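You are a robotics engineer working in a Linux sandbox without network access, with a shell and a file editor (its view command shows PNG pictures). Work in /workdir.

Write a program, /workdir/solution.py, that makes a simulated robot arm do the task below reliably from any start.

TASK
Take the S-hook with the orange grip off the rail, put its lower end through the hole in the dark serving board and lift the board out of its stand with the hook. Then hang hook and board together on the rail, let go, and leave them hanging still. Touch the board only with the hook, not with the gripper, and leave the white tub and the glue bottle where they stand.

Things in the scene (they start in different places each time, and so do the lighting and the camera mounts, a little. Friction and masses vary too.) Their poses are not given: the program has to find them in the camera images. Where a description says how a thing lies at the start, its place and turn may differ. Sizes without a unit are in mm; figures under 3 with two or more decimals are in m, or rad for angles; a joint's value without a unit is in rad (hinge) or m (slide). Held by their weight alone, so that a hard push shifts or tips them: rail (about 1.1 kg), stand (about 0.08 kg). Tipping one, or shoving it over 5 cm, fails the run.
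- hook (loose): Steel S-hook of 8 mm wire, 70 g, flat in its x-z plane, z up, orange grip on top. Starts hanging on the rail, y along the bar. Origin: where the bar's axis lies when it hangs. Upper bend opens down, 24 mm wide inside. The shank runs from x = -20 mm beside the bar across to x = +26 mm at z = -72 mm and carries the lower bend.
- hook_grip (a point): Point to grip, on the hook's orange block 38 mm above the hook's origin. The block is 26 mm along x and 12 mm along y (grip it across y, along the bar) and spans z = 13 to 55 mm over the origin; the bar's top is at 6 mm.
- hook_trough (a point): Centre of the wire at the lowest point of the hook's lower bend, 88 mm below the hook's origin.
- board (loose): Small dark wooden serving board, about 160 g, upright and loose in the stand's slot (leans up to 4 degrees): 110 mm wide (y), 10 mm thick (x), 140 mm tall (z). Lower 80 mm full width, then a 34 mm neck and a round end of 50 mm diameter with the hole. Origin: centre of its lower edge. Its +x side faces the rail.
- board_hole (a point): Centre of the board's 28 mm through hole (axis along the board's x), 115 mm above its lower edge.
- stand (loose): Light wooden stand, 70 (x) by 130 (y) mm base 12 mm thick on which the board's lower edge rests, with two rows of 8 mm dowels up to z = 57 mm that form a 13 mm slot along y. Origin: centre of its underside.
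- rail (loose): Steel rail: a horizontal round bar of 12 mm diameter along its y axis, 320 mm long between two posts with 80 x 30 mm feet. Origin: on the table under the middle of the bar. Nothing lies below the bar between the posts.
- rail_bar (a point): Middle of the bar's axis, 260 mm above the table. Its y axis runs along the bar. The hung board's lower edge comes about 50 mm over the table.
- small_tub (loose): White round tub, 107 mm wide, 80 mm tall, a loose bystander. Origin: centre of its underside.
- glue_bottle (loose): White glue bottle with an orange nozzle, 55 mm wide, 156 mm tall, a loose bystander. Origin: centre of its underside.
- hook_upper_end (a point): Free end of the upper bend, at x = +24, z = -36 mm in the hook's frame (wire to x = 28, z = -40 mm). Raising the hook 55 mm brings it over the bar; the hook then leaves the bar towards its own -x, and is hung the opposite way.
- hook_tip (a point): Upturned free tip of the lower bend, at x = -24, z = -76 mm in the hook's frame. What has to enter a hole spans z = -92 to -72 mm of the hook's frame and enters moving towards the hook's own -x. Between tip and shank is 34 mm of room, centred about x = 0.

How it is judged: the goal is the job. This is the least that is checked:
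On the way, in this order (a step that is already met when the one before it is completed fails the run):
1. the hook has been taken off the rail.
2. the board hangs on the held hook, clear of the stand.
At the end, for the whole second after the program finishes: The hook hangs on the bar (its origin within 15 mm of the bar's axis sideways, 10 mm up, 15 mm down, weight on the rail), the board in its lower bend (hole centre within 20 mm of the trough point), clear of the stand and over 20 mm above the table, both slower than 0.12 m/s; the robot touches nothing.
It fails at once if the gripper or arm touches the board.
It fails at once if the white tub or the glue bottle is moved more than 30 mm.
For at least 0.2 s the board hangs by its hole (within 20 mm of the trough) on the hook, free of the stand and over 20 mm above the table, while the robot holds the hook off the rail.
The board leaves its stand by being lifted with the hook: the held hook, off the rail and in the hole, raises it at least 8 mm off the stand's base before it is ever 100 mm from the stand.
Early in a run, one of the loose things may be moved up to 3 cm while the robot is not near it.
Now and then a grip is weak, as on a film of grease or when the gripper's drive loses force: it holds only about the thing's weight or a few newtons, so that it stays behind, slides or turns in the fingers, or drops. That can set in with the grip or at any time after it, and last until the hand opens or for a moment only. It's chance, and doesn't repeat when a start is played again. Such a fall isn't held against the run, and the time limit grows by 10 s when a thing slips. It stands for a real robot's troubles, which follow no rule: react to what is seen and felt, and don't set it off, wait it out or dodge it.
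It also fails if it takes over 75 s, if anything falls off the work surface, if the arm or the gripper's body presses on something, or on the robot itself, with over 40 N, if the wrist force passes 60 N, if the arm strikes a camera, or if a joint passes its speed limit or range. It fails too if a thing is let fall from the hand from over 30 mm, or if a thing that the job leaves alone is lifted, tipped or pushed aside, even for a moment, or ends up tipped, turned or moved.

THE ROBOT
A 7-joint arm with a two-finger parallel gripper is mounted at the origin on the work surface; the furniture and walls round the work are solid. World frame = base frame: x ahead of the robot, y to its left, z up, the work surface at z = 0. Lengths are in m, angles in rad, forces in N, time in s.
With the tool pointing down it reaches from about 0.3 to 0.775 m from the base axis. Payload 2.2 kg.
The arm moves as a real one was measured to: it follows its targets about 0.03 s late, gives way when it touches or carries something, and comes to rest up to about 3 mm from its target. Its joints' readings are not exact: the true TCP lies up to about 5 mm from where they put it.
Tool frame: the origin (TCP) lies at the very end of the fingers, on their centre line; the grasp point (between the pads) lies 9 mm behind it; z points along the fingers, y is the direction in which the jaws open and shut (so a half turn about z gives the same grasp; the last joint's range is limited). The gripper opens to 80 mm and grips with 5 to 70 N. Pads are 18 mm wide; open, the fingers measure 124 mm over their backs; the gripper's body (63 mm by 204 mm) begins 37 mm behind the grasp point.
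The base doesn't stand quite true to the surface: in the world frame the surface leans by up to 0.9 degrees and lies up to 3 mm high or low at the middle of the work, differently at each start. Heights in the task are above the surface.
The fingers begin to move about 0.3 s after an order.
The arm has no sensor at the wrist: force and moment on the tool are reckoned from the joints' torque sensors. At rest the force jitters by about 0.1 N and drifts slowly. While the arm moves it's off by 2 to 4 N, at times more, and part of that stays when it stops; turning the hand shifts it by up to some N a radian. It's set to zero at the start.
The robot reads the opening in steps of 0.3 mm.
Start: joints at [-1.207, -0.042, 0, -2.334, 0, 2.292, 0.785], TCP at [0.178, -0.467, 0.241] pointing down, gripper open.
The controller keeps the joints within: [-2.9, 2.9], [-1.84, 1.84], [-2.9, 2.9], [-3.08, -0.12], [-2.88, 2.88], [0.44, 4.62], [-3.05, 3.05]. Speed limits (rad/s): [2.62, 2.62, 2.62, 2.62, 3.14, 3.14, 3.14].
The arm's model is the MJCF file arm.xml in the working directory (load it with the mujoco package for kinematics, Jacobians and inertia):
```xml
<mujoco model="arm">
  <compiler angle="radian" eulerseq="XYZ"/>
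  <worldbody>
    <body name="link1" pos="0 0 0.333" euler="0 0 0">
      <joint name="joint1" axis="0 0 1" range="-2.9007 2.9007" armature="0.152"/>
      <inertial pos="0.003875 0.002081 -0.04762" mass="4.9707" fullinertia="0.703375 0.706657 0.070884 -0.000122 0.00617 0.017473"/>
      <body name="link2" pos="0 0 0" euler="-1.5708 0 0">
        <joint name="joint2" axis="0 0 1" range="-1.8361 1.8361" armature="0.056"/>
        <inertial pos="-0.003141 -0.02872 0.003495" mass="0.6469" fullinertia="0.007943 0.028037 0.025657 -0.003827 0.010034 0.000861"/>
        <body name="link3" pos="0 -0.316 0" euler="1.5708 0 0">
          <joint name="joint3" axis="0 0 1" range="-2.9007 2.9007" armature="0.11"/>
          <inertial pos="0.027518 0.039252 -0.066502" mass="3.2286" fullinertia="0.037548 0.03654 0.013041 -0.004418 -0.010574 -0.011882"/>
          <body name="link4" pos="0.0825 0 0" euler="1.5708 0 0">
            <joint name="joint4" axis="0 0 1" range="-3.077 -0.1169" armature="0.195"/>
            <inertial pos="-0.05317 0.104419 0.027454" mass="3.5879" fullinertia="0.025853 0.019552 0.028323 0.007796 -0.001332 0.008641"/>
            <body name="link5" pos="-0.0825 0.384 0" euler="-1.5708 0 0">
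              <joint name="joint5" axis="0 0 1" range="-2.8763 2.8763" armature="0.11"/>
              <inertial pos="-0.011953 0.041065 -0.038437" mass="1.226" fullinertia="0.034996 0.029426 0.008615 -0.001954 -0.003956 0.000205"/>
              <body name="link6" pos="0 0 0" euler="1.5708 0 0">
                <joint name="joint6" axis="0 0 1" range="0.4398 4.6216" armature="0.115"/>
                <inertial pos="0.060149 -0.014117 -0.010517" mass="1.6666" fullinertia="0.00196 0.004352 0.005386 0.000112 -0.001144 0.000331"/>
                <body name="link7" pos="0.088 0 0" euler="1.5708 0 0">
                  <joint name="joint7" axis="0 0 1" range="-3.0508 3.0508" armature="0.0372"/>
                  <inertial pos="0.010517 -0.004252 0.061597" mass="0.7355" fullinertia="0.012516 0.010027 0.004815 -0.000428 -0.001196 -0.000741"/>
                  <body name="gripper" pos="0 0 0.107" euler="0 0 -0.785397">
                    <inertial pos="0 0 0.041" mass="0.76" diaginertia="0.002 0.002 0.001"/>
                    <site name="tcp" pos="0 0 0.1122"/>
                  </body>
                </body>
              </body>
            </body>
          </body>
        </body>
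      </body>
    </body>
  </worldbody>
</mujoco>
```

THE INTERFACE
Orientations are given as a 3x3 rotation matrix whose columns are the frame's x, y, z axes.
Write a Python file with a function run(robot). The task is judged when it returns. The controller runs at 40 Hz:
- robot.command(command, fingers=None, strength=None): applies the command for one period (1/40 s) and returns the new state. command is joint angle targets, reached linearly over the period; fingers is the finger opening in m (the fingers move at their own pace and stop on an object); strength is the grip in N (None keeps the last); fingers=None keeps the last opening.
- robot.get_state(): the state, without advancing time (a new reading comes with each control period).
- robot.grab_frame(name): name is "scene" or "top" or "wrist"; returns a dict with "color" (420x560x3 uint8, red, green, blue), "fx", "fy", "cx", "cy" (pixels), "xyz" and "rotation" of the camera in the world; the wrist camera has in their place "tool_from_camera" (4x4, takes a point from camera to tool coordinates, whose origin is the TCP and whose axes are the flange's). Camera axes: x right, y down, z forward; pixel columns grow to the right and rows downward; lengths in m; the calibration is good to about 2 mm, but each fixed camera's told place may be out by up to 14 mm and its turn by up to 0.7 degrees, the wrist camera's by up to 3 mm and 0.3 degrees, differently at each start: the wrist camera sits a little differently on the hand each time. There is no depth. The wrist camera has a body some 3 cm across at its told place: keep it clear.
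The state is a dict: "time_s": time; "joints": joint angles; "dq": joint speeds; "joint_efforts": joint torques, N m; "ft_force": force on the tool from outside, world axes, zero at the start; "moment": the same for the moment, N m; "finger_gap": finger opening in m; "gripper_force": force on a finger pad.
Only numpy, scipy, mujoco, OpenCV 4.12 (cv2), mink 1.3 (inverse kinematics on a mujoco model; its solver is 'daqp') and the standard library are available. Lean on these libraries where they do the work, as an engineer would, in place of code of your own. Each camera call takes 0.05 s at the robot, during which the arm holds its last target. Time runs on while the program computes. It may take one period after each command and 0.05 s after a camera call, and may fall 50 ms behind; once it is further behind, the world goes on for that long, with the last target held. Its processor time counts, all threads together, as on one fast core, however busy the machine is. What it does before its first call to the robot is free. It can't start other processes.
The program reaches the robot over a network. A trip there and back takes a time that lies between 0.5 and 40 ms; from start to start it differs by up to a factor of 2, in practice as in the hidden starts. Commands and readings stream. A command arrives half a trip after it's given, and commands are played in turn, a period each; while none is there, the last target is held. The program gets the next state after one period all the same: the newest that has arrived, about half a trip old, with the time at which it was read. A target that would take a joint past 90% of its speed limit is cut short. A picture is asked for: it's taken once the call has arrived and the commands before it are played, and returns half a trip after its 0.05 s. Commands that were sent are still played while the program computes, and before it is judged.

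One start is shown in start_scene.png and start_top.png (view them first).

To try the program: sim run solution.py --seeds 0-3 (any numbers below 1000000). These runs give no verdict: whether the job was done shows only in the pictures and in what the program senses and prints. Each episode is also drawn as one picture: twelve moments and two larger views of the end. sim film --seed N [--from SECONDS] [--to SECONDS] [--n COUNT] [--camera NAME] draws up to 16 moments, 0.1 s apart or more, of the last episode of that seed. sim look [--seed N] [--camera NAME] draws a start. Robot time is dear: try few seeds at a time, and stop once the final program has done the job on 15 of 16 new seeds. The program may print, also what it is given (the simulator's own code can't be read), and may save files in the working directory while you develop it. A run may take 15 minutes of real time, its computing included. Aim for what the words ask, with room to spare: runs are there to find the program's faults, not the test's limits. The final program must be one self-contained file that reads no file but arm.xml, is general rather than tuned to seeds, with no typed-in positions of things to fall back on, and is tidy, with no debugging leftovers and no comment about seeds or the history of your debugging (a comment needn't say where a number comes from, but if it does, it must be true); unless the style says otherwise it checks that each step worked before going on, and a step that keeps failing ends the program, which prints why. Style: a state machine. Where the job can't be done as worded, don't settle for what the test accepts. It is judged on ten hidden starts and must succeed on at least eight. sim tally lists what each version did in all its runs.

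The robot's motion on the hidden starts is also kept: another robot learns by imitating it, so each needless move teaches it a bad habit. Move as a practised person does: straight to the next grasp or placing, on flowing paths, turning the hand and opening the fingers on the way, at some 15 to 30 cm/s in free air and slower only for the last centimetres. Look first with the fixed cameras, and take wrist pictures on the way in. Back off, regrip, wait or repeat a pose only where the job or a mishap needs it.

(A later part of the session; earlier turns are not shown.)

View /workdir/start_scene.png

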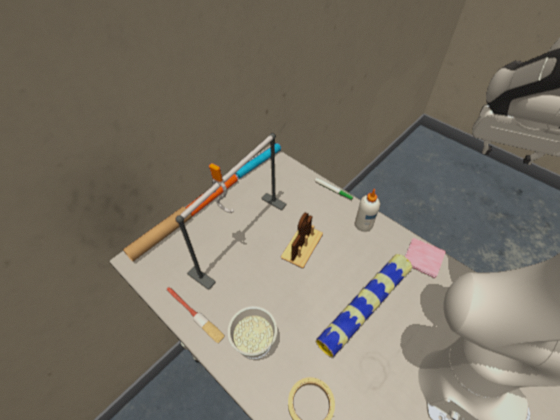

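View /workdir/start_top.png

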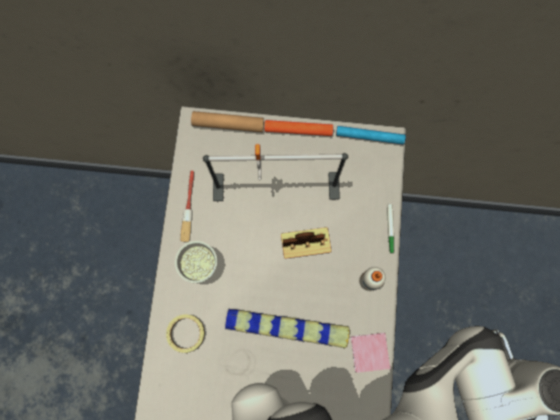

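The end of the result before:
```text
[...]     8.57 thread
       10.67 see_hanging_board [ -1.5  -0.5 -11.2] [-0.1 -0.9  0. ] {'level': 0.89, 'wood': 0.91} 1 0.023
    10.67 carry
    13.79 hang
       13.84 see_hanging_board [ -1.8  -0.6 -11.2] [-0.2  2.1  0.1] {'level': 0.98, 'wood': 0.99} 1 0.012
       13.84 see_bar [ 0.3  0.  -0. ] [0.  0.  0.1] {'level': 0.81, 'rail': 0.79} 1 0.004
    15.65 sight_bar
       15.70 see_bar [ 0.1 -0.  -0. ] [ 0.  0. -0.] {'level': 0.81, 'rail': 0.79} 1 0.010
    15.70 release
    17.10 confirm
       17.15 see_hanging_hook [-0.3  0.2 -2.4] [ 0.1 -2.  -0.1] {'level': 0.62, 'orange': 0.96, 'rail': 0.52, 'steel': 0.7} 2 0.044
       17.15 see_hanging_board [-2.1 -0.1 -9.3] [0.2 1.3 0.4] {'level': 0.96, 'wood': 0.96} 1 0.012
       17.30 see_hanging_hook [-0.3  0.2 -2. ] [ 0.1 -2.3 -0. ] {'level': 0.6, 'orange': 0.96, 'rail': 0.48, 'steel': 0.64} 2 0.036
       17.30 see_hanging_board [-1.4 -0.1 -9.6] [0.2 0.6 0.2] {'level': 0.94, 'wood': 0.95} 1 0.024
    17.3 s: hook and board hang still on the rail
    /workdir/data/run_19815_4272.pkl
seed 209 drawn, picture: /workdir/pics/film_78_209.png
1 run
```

```bash
cd /workdir && awk 'length>120{print FNR": "length}' solution.py; python -m pyflakes solution.py; md5sum solution.py; cat > dev/sheet.py <<'E'
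import sys,glob,cv2,numpy as np
rows=[]
for s in sys.argv[1:]:
    im=cv2.imread(sorted(glob.glob(f'/workdir/pics/film_*_{s}.png'))[-1]); t=lambda k: im[k//4*225:k//4*225+225,k%4*300:k%4*300+300]
    w=im[675:1125,:600].copy(); cv2.putText(w,s,(520,25),0,.9,(0,0,255),2)
    rows.append(np.hstack([np.vstack([np.hstack([t(0),t(4),t(6)]),np.hstack([t(7),t(8),t(11)])]),w]))
cv2.imwrite('/workdir/pics/sheet.png',np.vstack(rows))
E
sim run solution.py --seeds 300-303 && python dev/sheet.py 300 301 302 303
```

View /workdir/pics/sheet.png

```text
22fce3f53218de4c9e2cc7d4fe5f8ab0  solution.py
seed 300: ran (16.98 s, 0.39 s of it while the program computed)
  peaks (forces smoothed over 0.04 s; joint_speed as a share of its limit): {'wrist_N': 2.76, 'joint_speed': 0.25}
  printed:
    15.7 s: hook and board hang still on the rail
seed 301: ran (17.77 s, 0.28 s of it while the program computed)
  peaks (forces smoothed over 0.04 s; joint_speed as a share of its limit): {'wrist_N': 2.66, 'joint_speed': 0.26}
  printed:
    16.5 s: hook and board hang still on the rail
seed 302: ran (18.79 s, 0.47 s of it while the program computed)
  peaks (forces smoothed over 0.04 s; joint_speed as a share of its limit): {'wrist_N': 3.18, 'joint_speed': 0.22}
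  printed:
    17.4 s: hook and board hang still on the rail
seed 303: ran (23.42 s, 0.97 s of it while the program computed)
  peaks (forces smoothed over 0.04 s; joint_speed as a share of its limit): {'wrist_N': 2.9, 'joint_speed': 0.23}
  printed:
    4.8 s, unhook: the grip has lost its force
    7.9 s, unhook: the grip has lost its force
    22.1 s: hook and board hang still on the rail
seed 300 drawn, picture: /workdir/pics/film_82_300.png
seed 301 drawn, picture: /workdir/pics/film_82_301.png
seed 302 drawn, picture: /workdir/pics/film_82_302.png
seed 303 drawn, picture: /workdir/pics/film_82_303.png
4 run
```

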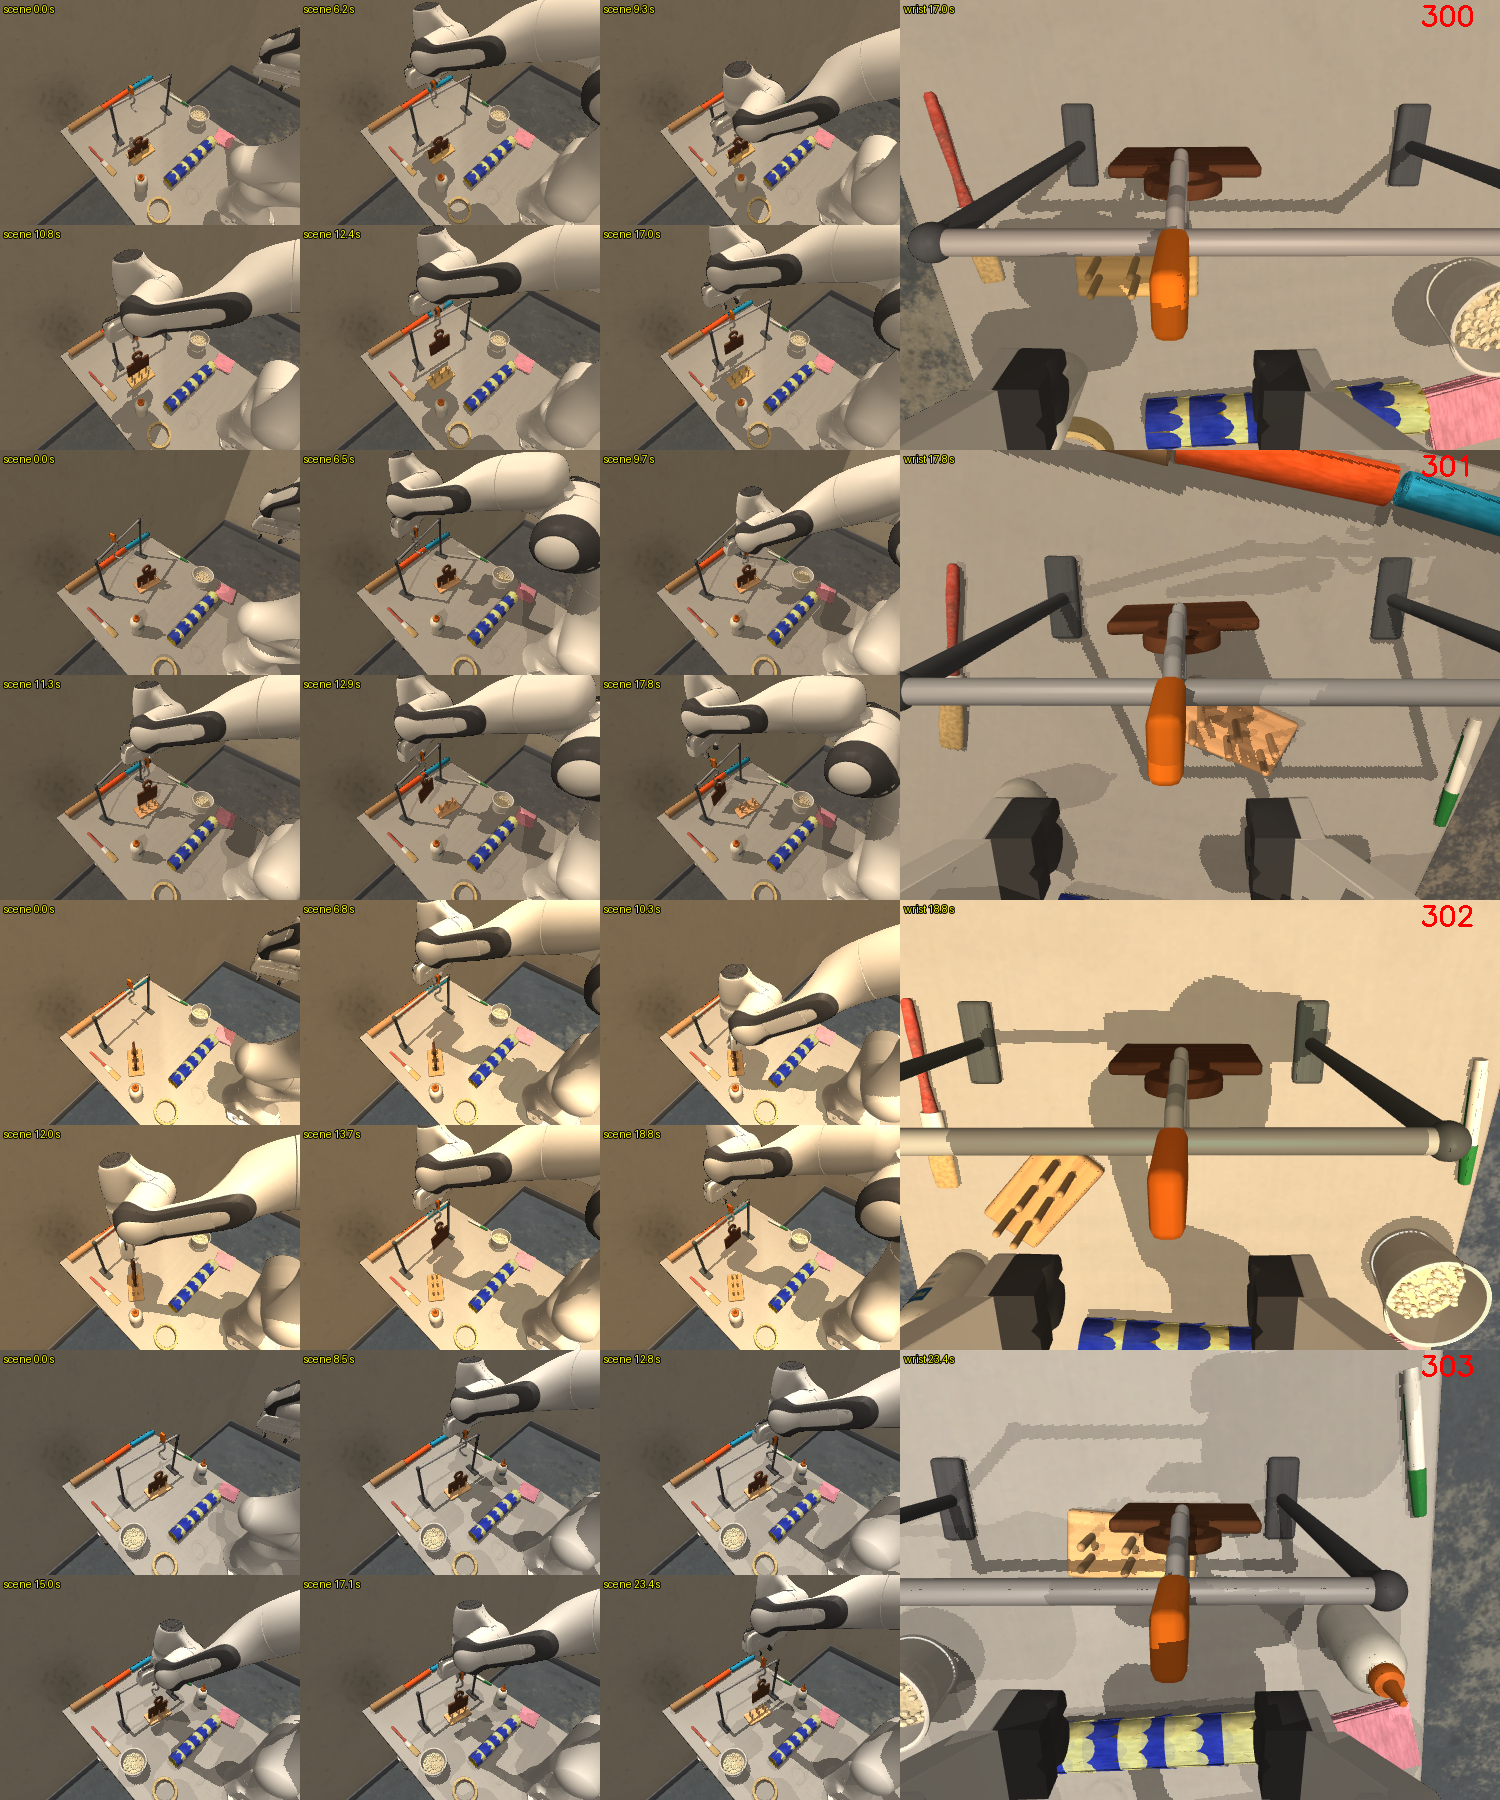

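```bash
cd /workdir && sim run solution.py --seeds 304-307 && python dev/sheet.py 304 305 306 307
```

View /workdir/pics/sheet.png

```text
seed 304: ran (17.92 s, 0.21 s of it while the program computed)
  peaks (forces smoothed over 0.04 s; joint_speed as a share of its limit): {'wrist_N': 2.99, 'joint_speed': 0.25}
  printed:
    16.6 s: hook and board hang still on the rail
seed 305: ran (17.56 s, 0.29 s of it while the program computed)
  peaks (forces smoothed over 0.04 s; joint_speed as a share of its limit): {'wrist_N': 3.29, 'joint_speed': 0.25}
  printed:
    16.3 s: hook and board hang still on the rail
seed 306: ran (17.02 s, 0.28 s of it while the program computed)
  peaks (forces smoothed over 0.04 s; joint_speed as a share of its limit): {'wrist_N': 2.5, 'joint_speed': 0.33}
  printed:
    15.7 s: hook and board hang still on the rail
seed 307: ran (17.14 s, 0.23 s of it while the program computed)
  peaks (forces smoothed over 0.04 s; joint_speed as a share of its limit): {'wrist_N': 2.81, 'joint_speed': 0.22}
  printed:
    15.8 s: hook and board hang still on the rail
seed 304 drawn, picture: /workdir/pics/film_86_304.png
seed 305 drawn, picture: /workdir/pics/film_86_305.png
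seed 306 drawn, picture: /workdir/pics/film_86_306.png
seed 307 drawn, picture: /workdir/pics/film_86_307.png
4 run
```

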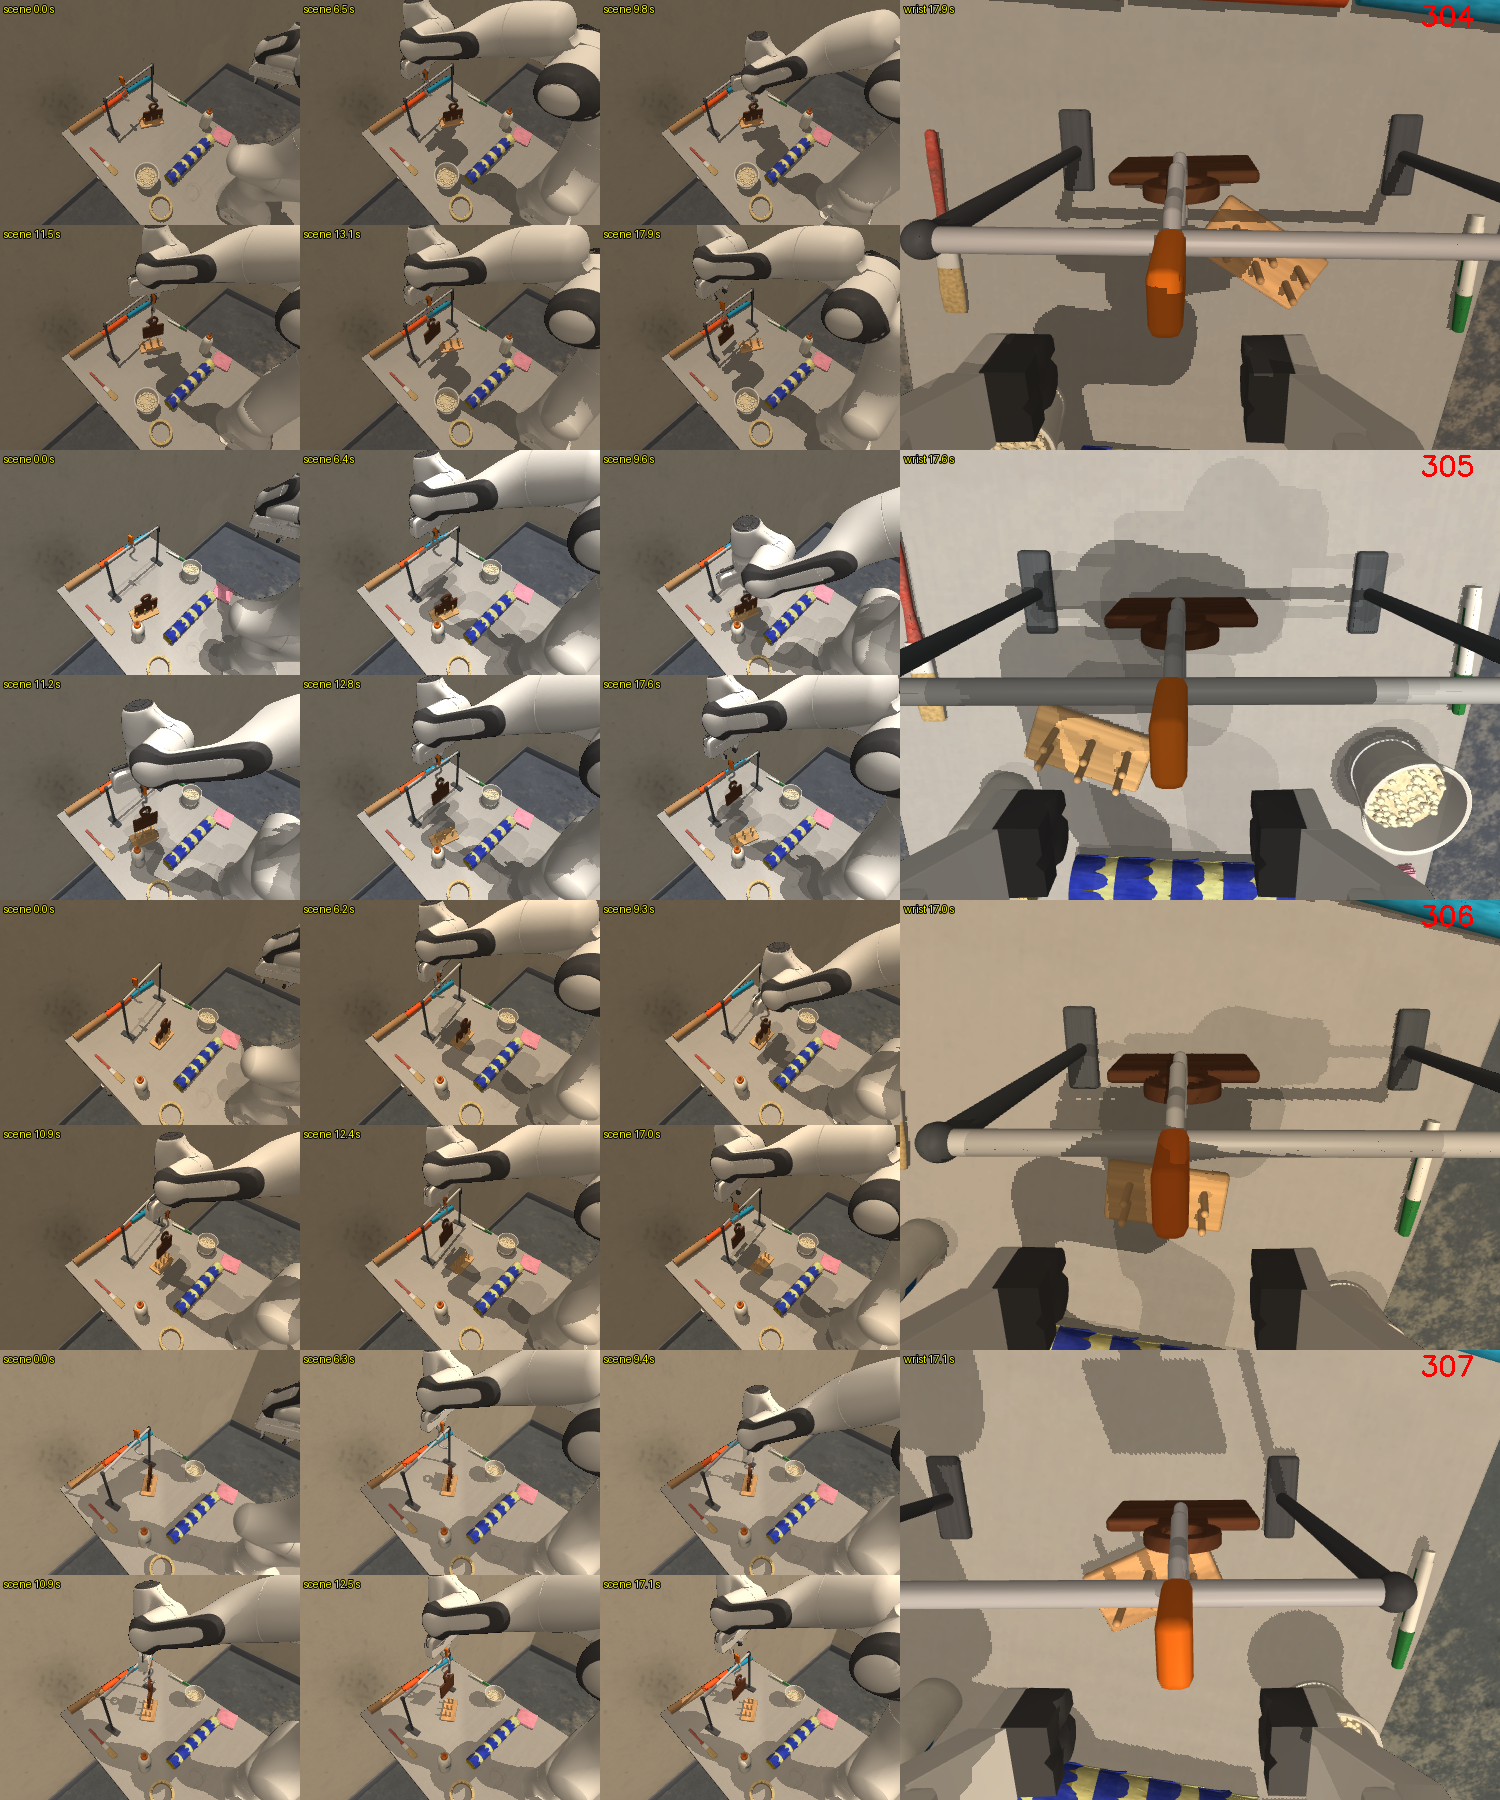

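```bash
cd /workdir && sim run solution.py --seeds 308-311 && python dev/sheet.py 308 309 310 311
```

View /workdir/pics/sheet.png

```text
seed 308: ran (17.52 s, 0.23 s of it while the program computed)
  peaks (forces smoothed over 0.04 s; joint_speed as a share of its limit): {'wrist_N': 2.92, 'joint_speed': 0.27}
  printed:
    16.2 s: hook and board hang still on the rail
seed 309: ran (16.87 s, 0.32 s of it while the program computed)
  peaks (forces smoothed over 0.04 s; joint_speed as a share of its limit): {'wrist_N': 3.41, 'joint_speed': 0.29}
  printed:
    15.6 s: hook and board hang still on the rail
seed 310: ran (17.2 s, 0.26 s of it while the program computed)
  peaks (forces smoothed over 0.04 s; joint_speed as a share of its limit): {'wrist_N': 2.51, 'joint_speed': 0.23}
  printed:
    15.9 s: hook and board hang still on the rail
seed 311: ran (17.21 s, 0.23 s of it while the program computed)
  peaks (forces smoothed over 0.04 s; joint_speed as a share of its limit): {'wrist_N': 2.54, 'joint_speed': 0.28}
  printed:
    15.9 s: hook and board hang still on the rail
seed 308 drawn, picture: /workdir/pics/film_90_308.png
seed 309 drawn, picture: /workdir/pics/film_90_309.png
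seed 310 drawn, picture: /workdir/pics/film_90_310.png
seed 311 drawn, picture: /workdir/pics/film_90_311.png
4 run
```

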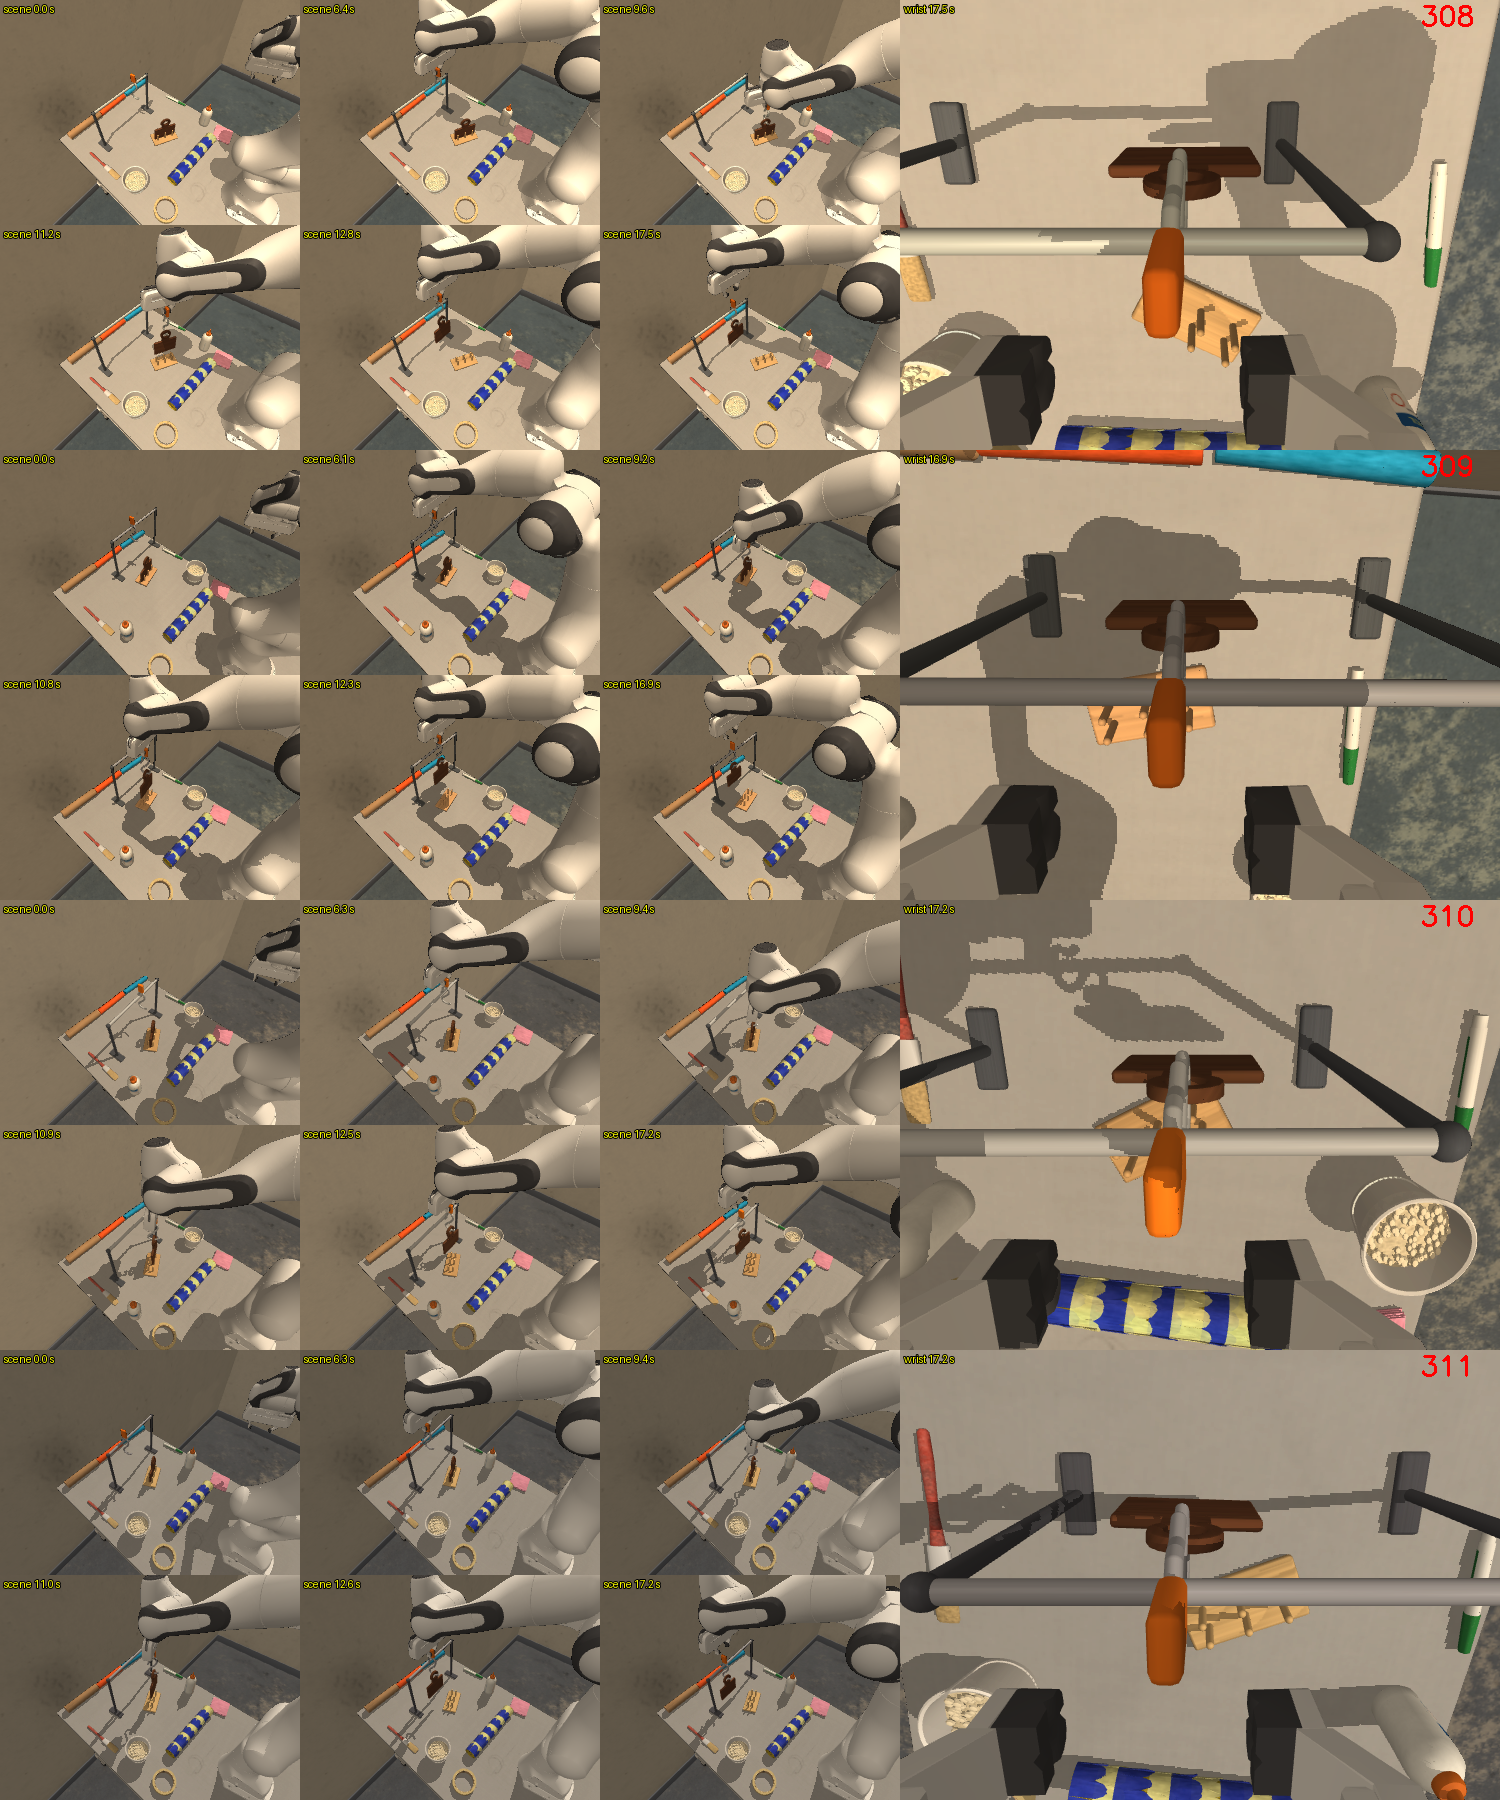

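```bash
cd /workdir && sim run solution.py --seeds 312-315 && python dev/sheet.py 312 313 314 315; md5sum solution.py; sim tally
```

View /workdir/pics/sheet.png

```text
seed 312: ran (16.72 s, 0.24 s of it while the program computed)
  peaks (forces smoothed over 0.04 s; joint_speed as a share of its limit): {'wrist_N': 3.11, 'joint_speed': 0.23}
  printed:
    15.4 s: hook and board hang still on the rail
seed 313: ran (17.11 s, 0.27 s of it while the program computed)
  peaks (forces smoothed over 0.04 s; joint_speed as a share of its limit): {'wrist_N': 3.4, 'joint_speed': 0.39}
  printed:
    15.8 s: hook and board hang still on the rail
seed 314: ran (17.81 s, 0.26 s of it while the program computed)
  peaks (forces smoothed over 0.04 s; joint_speed as a share of its limit): {'wrist_N': 2.48, 'joint_speed': 0.22}
  printed:
    16.5 s: hook and board hang still on the rail
seed 315: ran (17.71 s, 0.12 s of it while the program computed)
  peaks (forces smoothed over 0.04 s; joint_speed as a share of its limit): {'wrist_N': 3.1, 'joint_speed': 0.31}
  printed:
    16.4 s: hook and board hang still on the rail
seed 312 drawn, picture: /workdir/pics/film_94_312.png
seed 313 drawn, picture: /workdir/pics/film_94_313.png
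seed 314 drawn, picture: /workdir/pics/film_94_314.png
seed 315 drawn, picture: /workdir/pics/film_94_315.png
4 run
22fce3f53218de4c9e2cc7d4fe5f8ab0  solution.py
version 1, dev/grab.py: 2 runs, on seeds 0-1; peak wrist force 0 N, highest fall 0 mm, largest shift of a thing to be left alone 0 mm
version 2, dev/grab.py: 26 runs, on seeds 2-11,30-45; peak wrist force 0 N, highest fall 0 mm, largest shift of a thing to be left alone 0 mm
version 3, dev/explore.py: 1 runs, on seeds 1; peak wrist force 3 N, highest fall 0 mm, largest shift of a thing to be left alone 0 mm
version 4, dev/rec.py: 7 runs, on seeds 1,4-9; peak wrist force 4 N, highest fall 0 mm, largest shift of a thing to be left alone 0 mm
version 5, dev/rec.py: 7 runs, on seeds 10-16; peak wrist force 6 N, highest fall 125 mm, largest shift of a thing to be left alone 0 mm
version 6, dev/rec.py: 5 runs, on seeds 2,17-20; peak wrist force 4 N, highest fall 0 mm, largest shift of a thing to be left alone 0 mm
version 7, dev/rec.py: 1 runs, on seeds 21; peak wrist force 3 N, highest fall 0 mm, largest shift of a thing to be left alone 0 mm
version 8, dev/rec.py: 5 runs, on seeds 32,35,38,104; peak wrist force 4 N, highest fall 0 mm, largest shift of a thing to be left alone 0 mm
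version 9, solution.py: 8 runs, on seeds 100-107; peak wrist force 5 N, highest fall 2 mm, largest shift of a thing to be left alone 0 mm
version 10, dev/rec.py: 4 runs, on seeds 103-104,209; peak wrist force 10 N, highest fall 4 mm, largest shift of a thing to be left alone 0 mm
version 11, solution.py: 12 runs, on seeds 200-211; peak wrist force 4 N, highest fall 0 mm, largest shift of a thing to be left alone 0 mm
version 12, solution.py as it stands: 16 runs, on seeds 300-315; peak wrist force 3 N, highest fall 0 mm, largest shift of a thing to be left alone 0 mm
```

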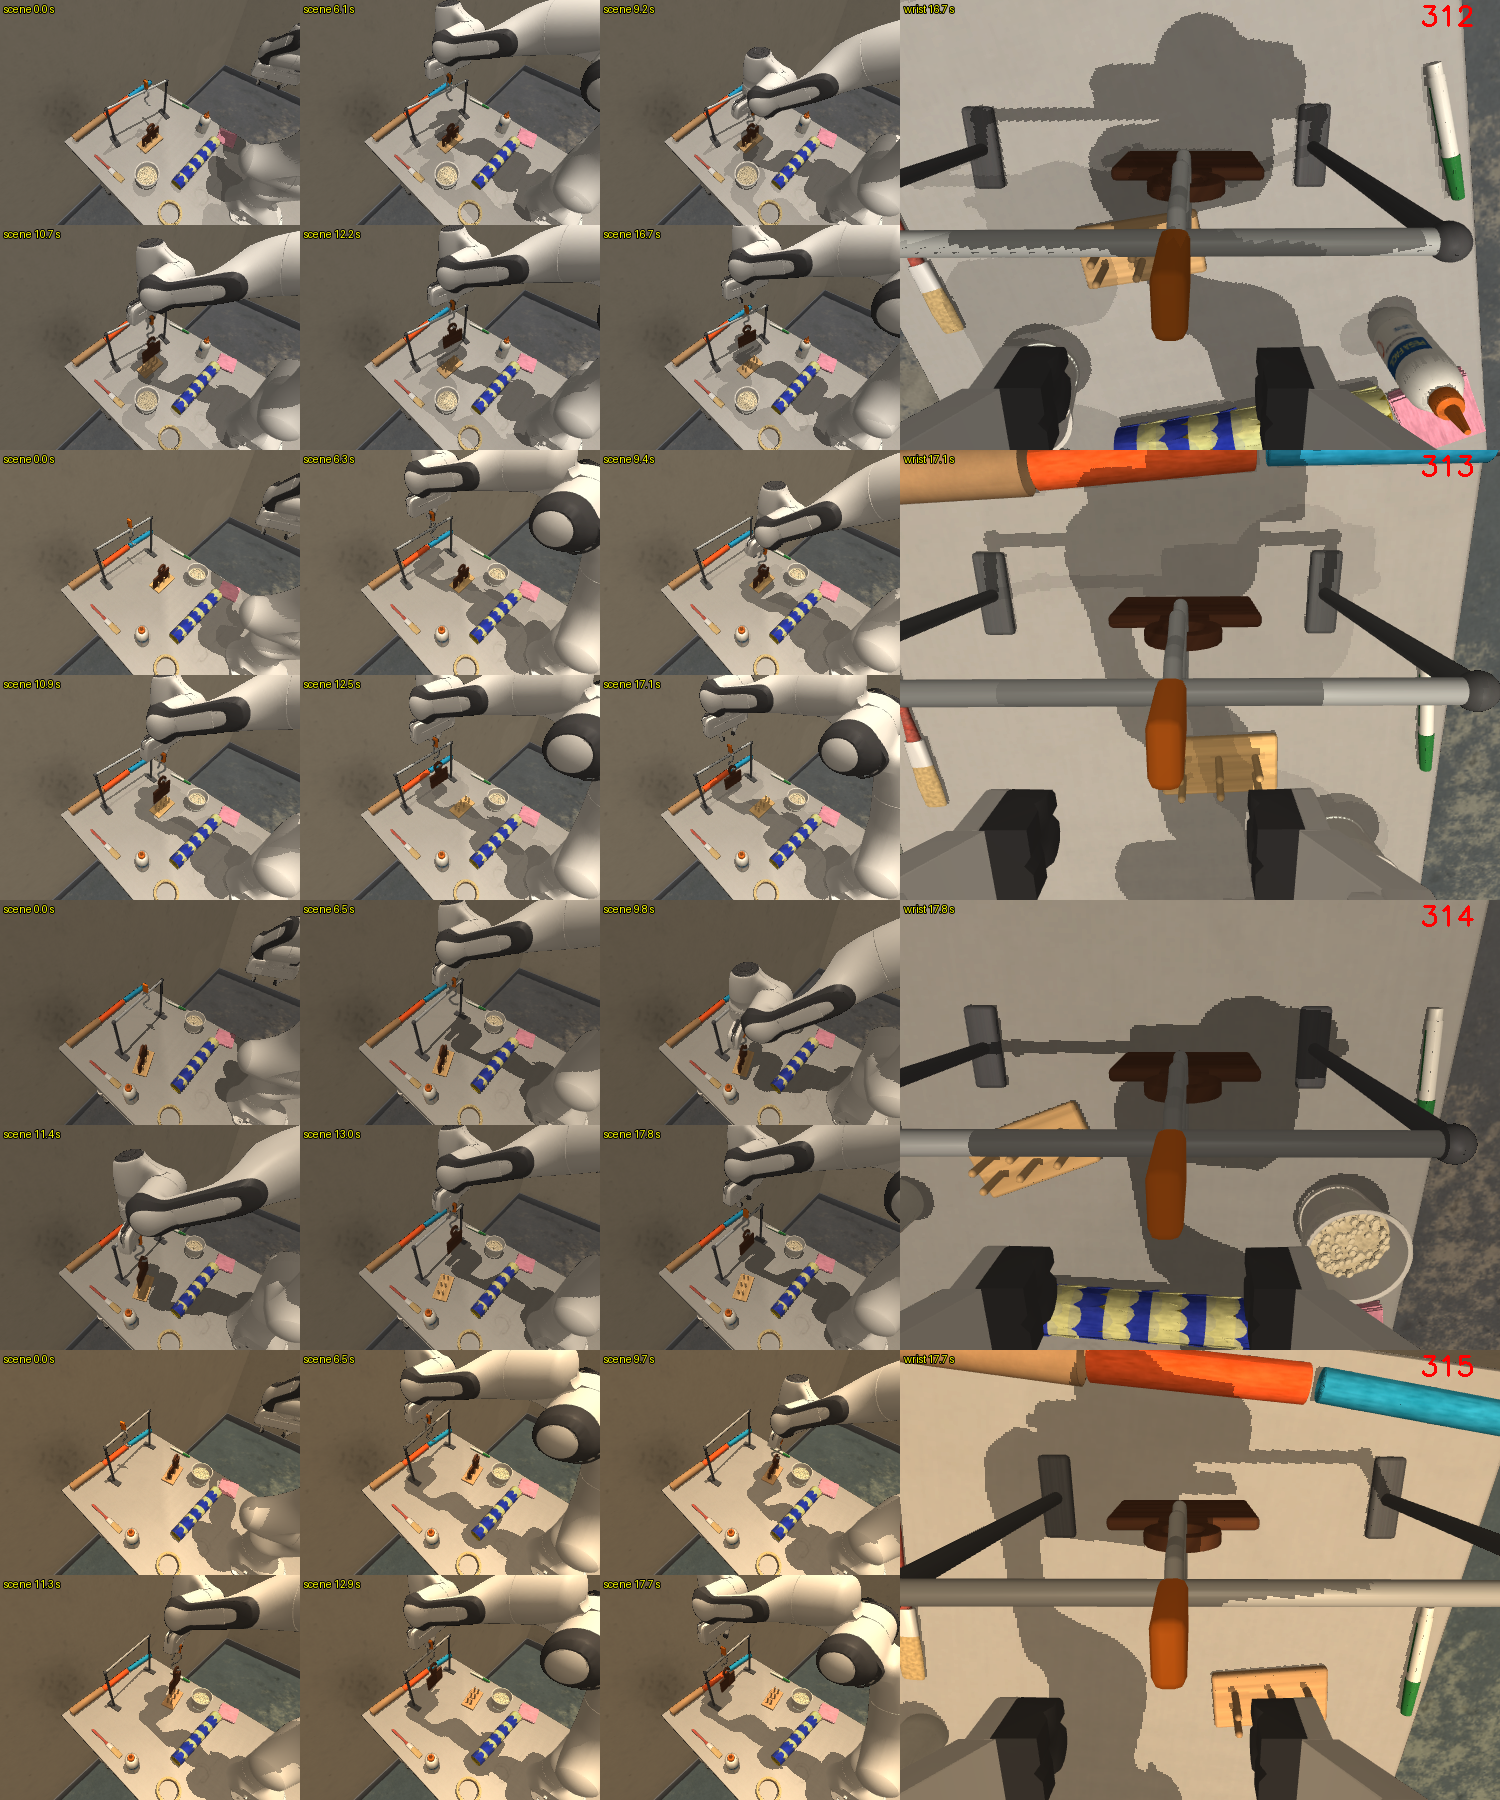

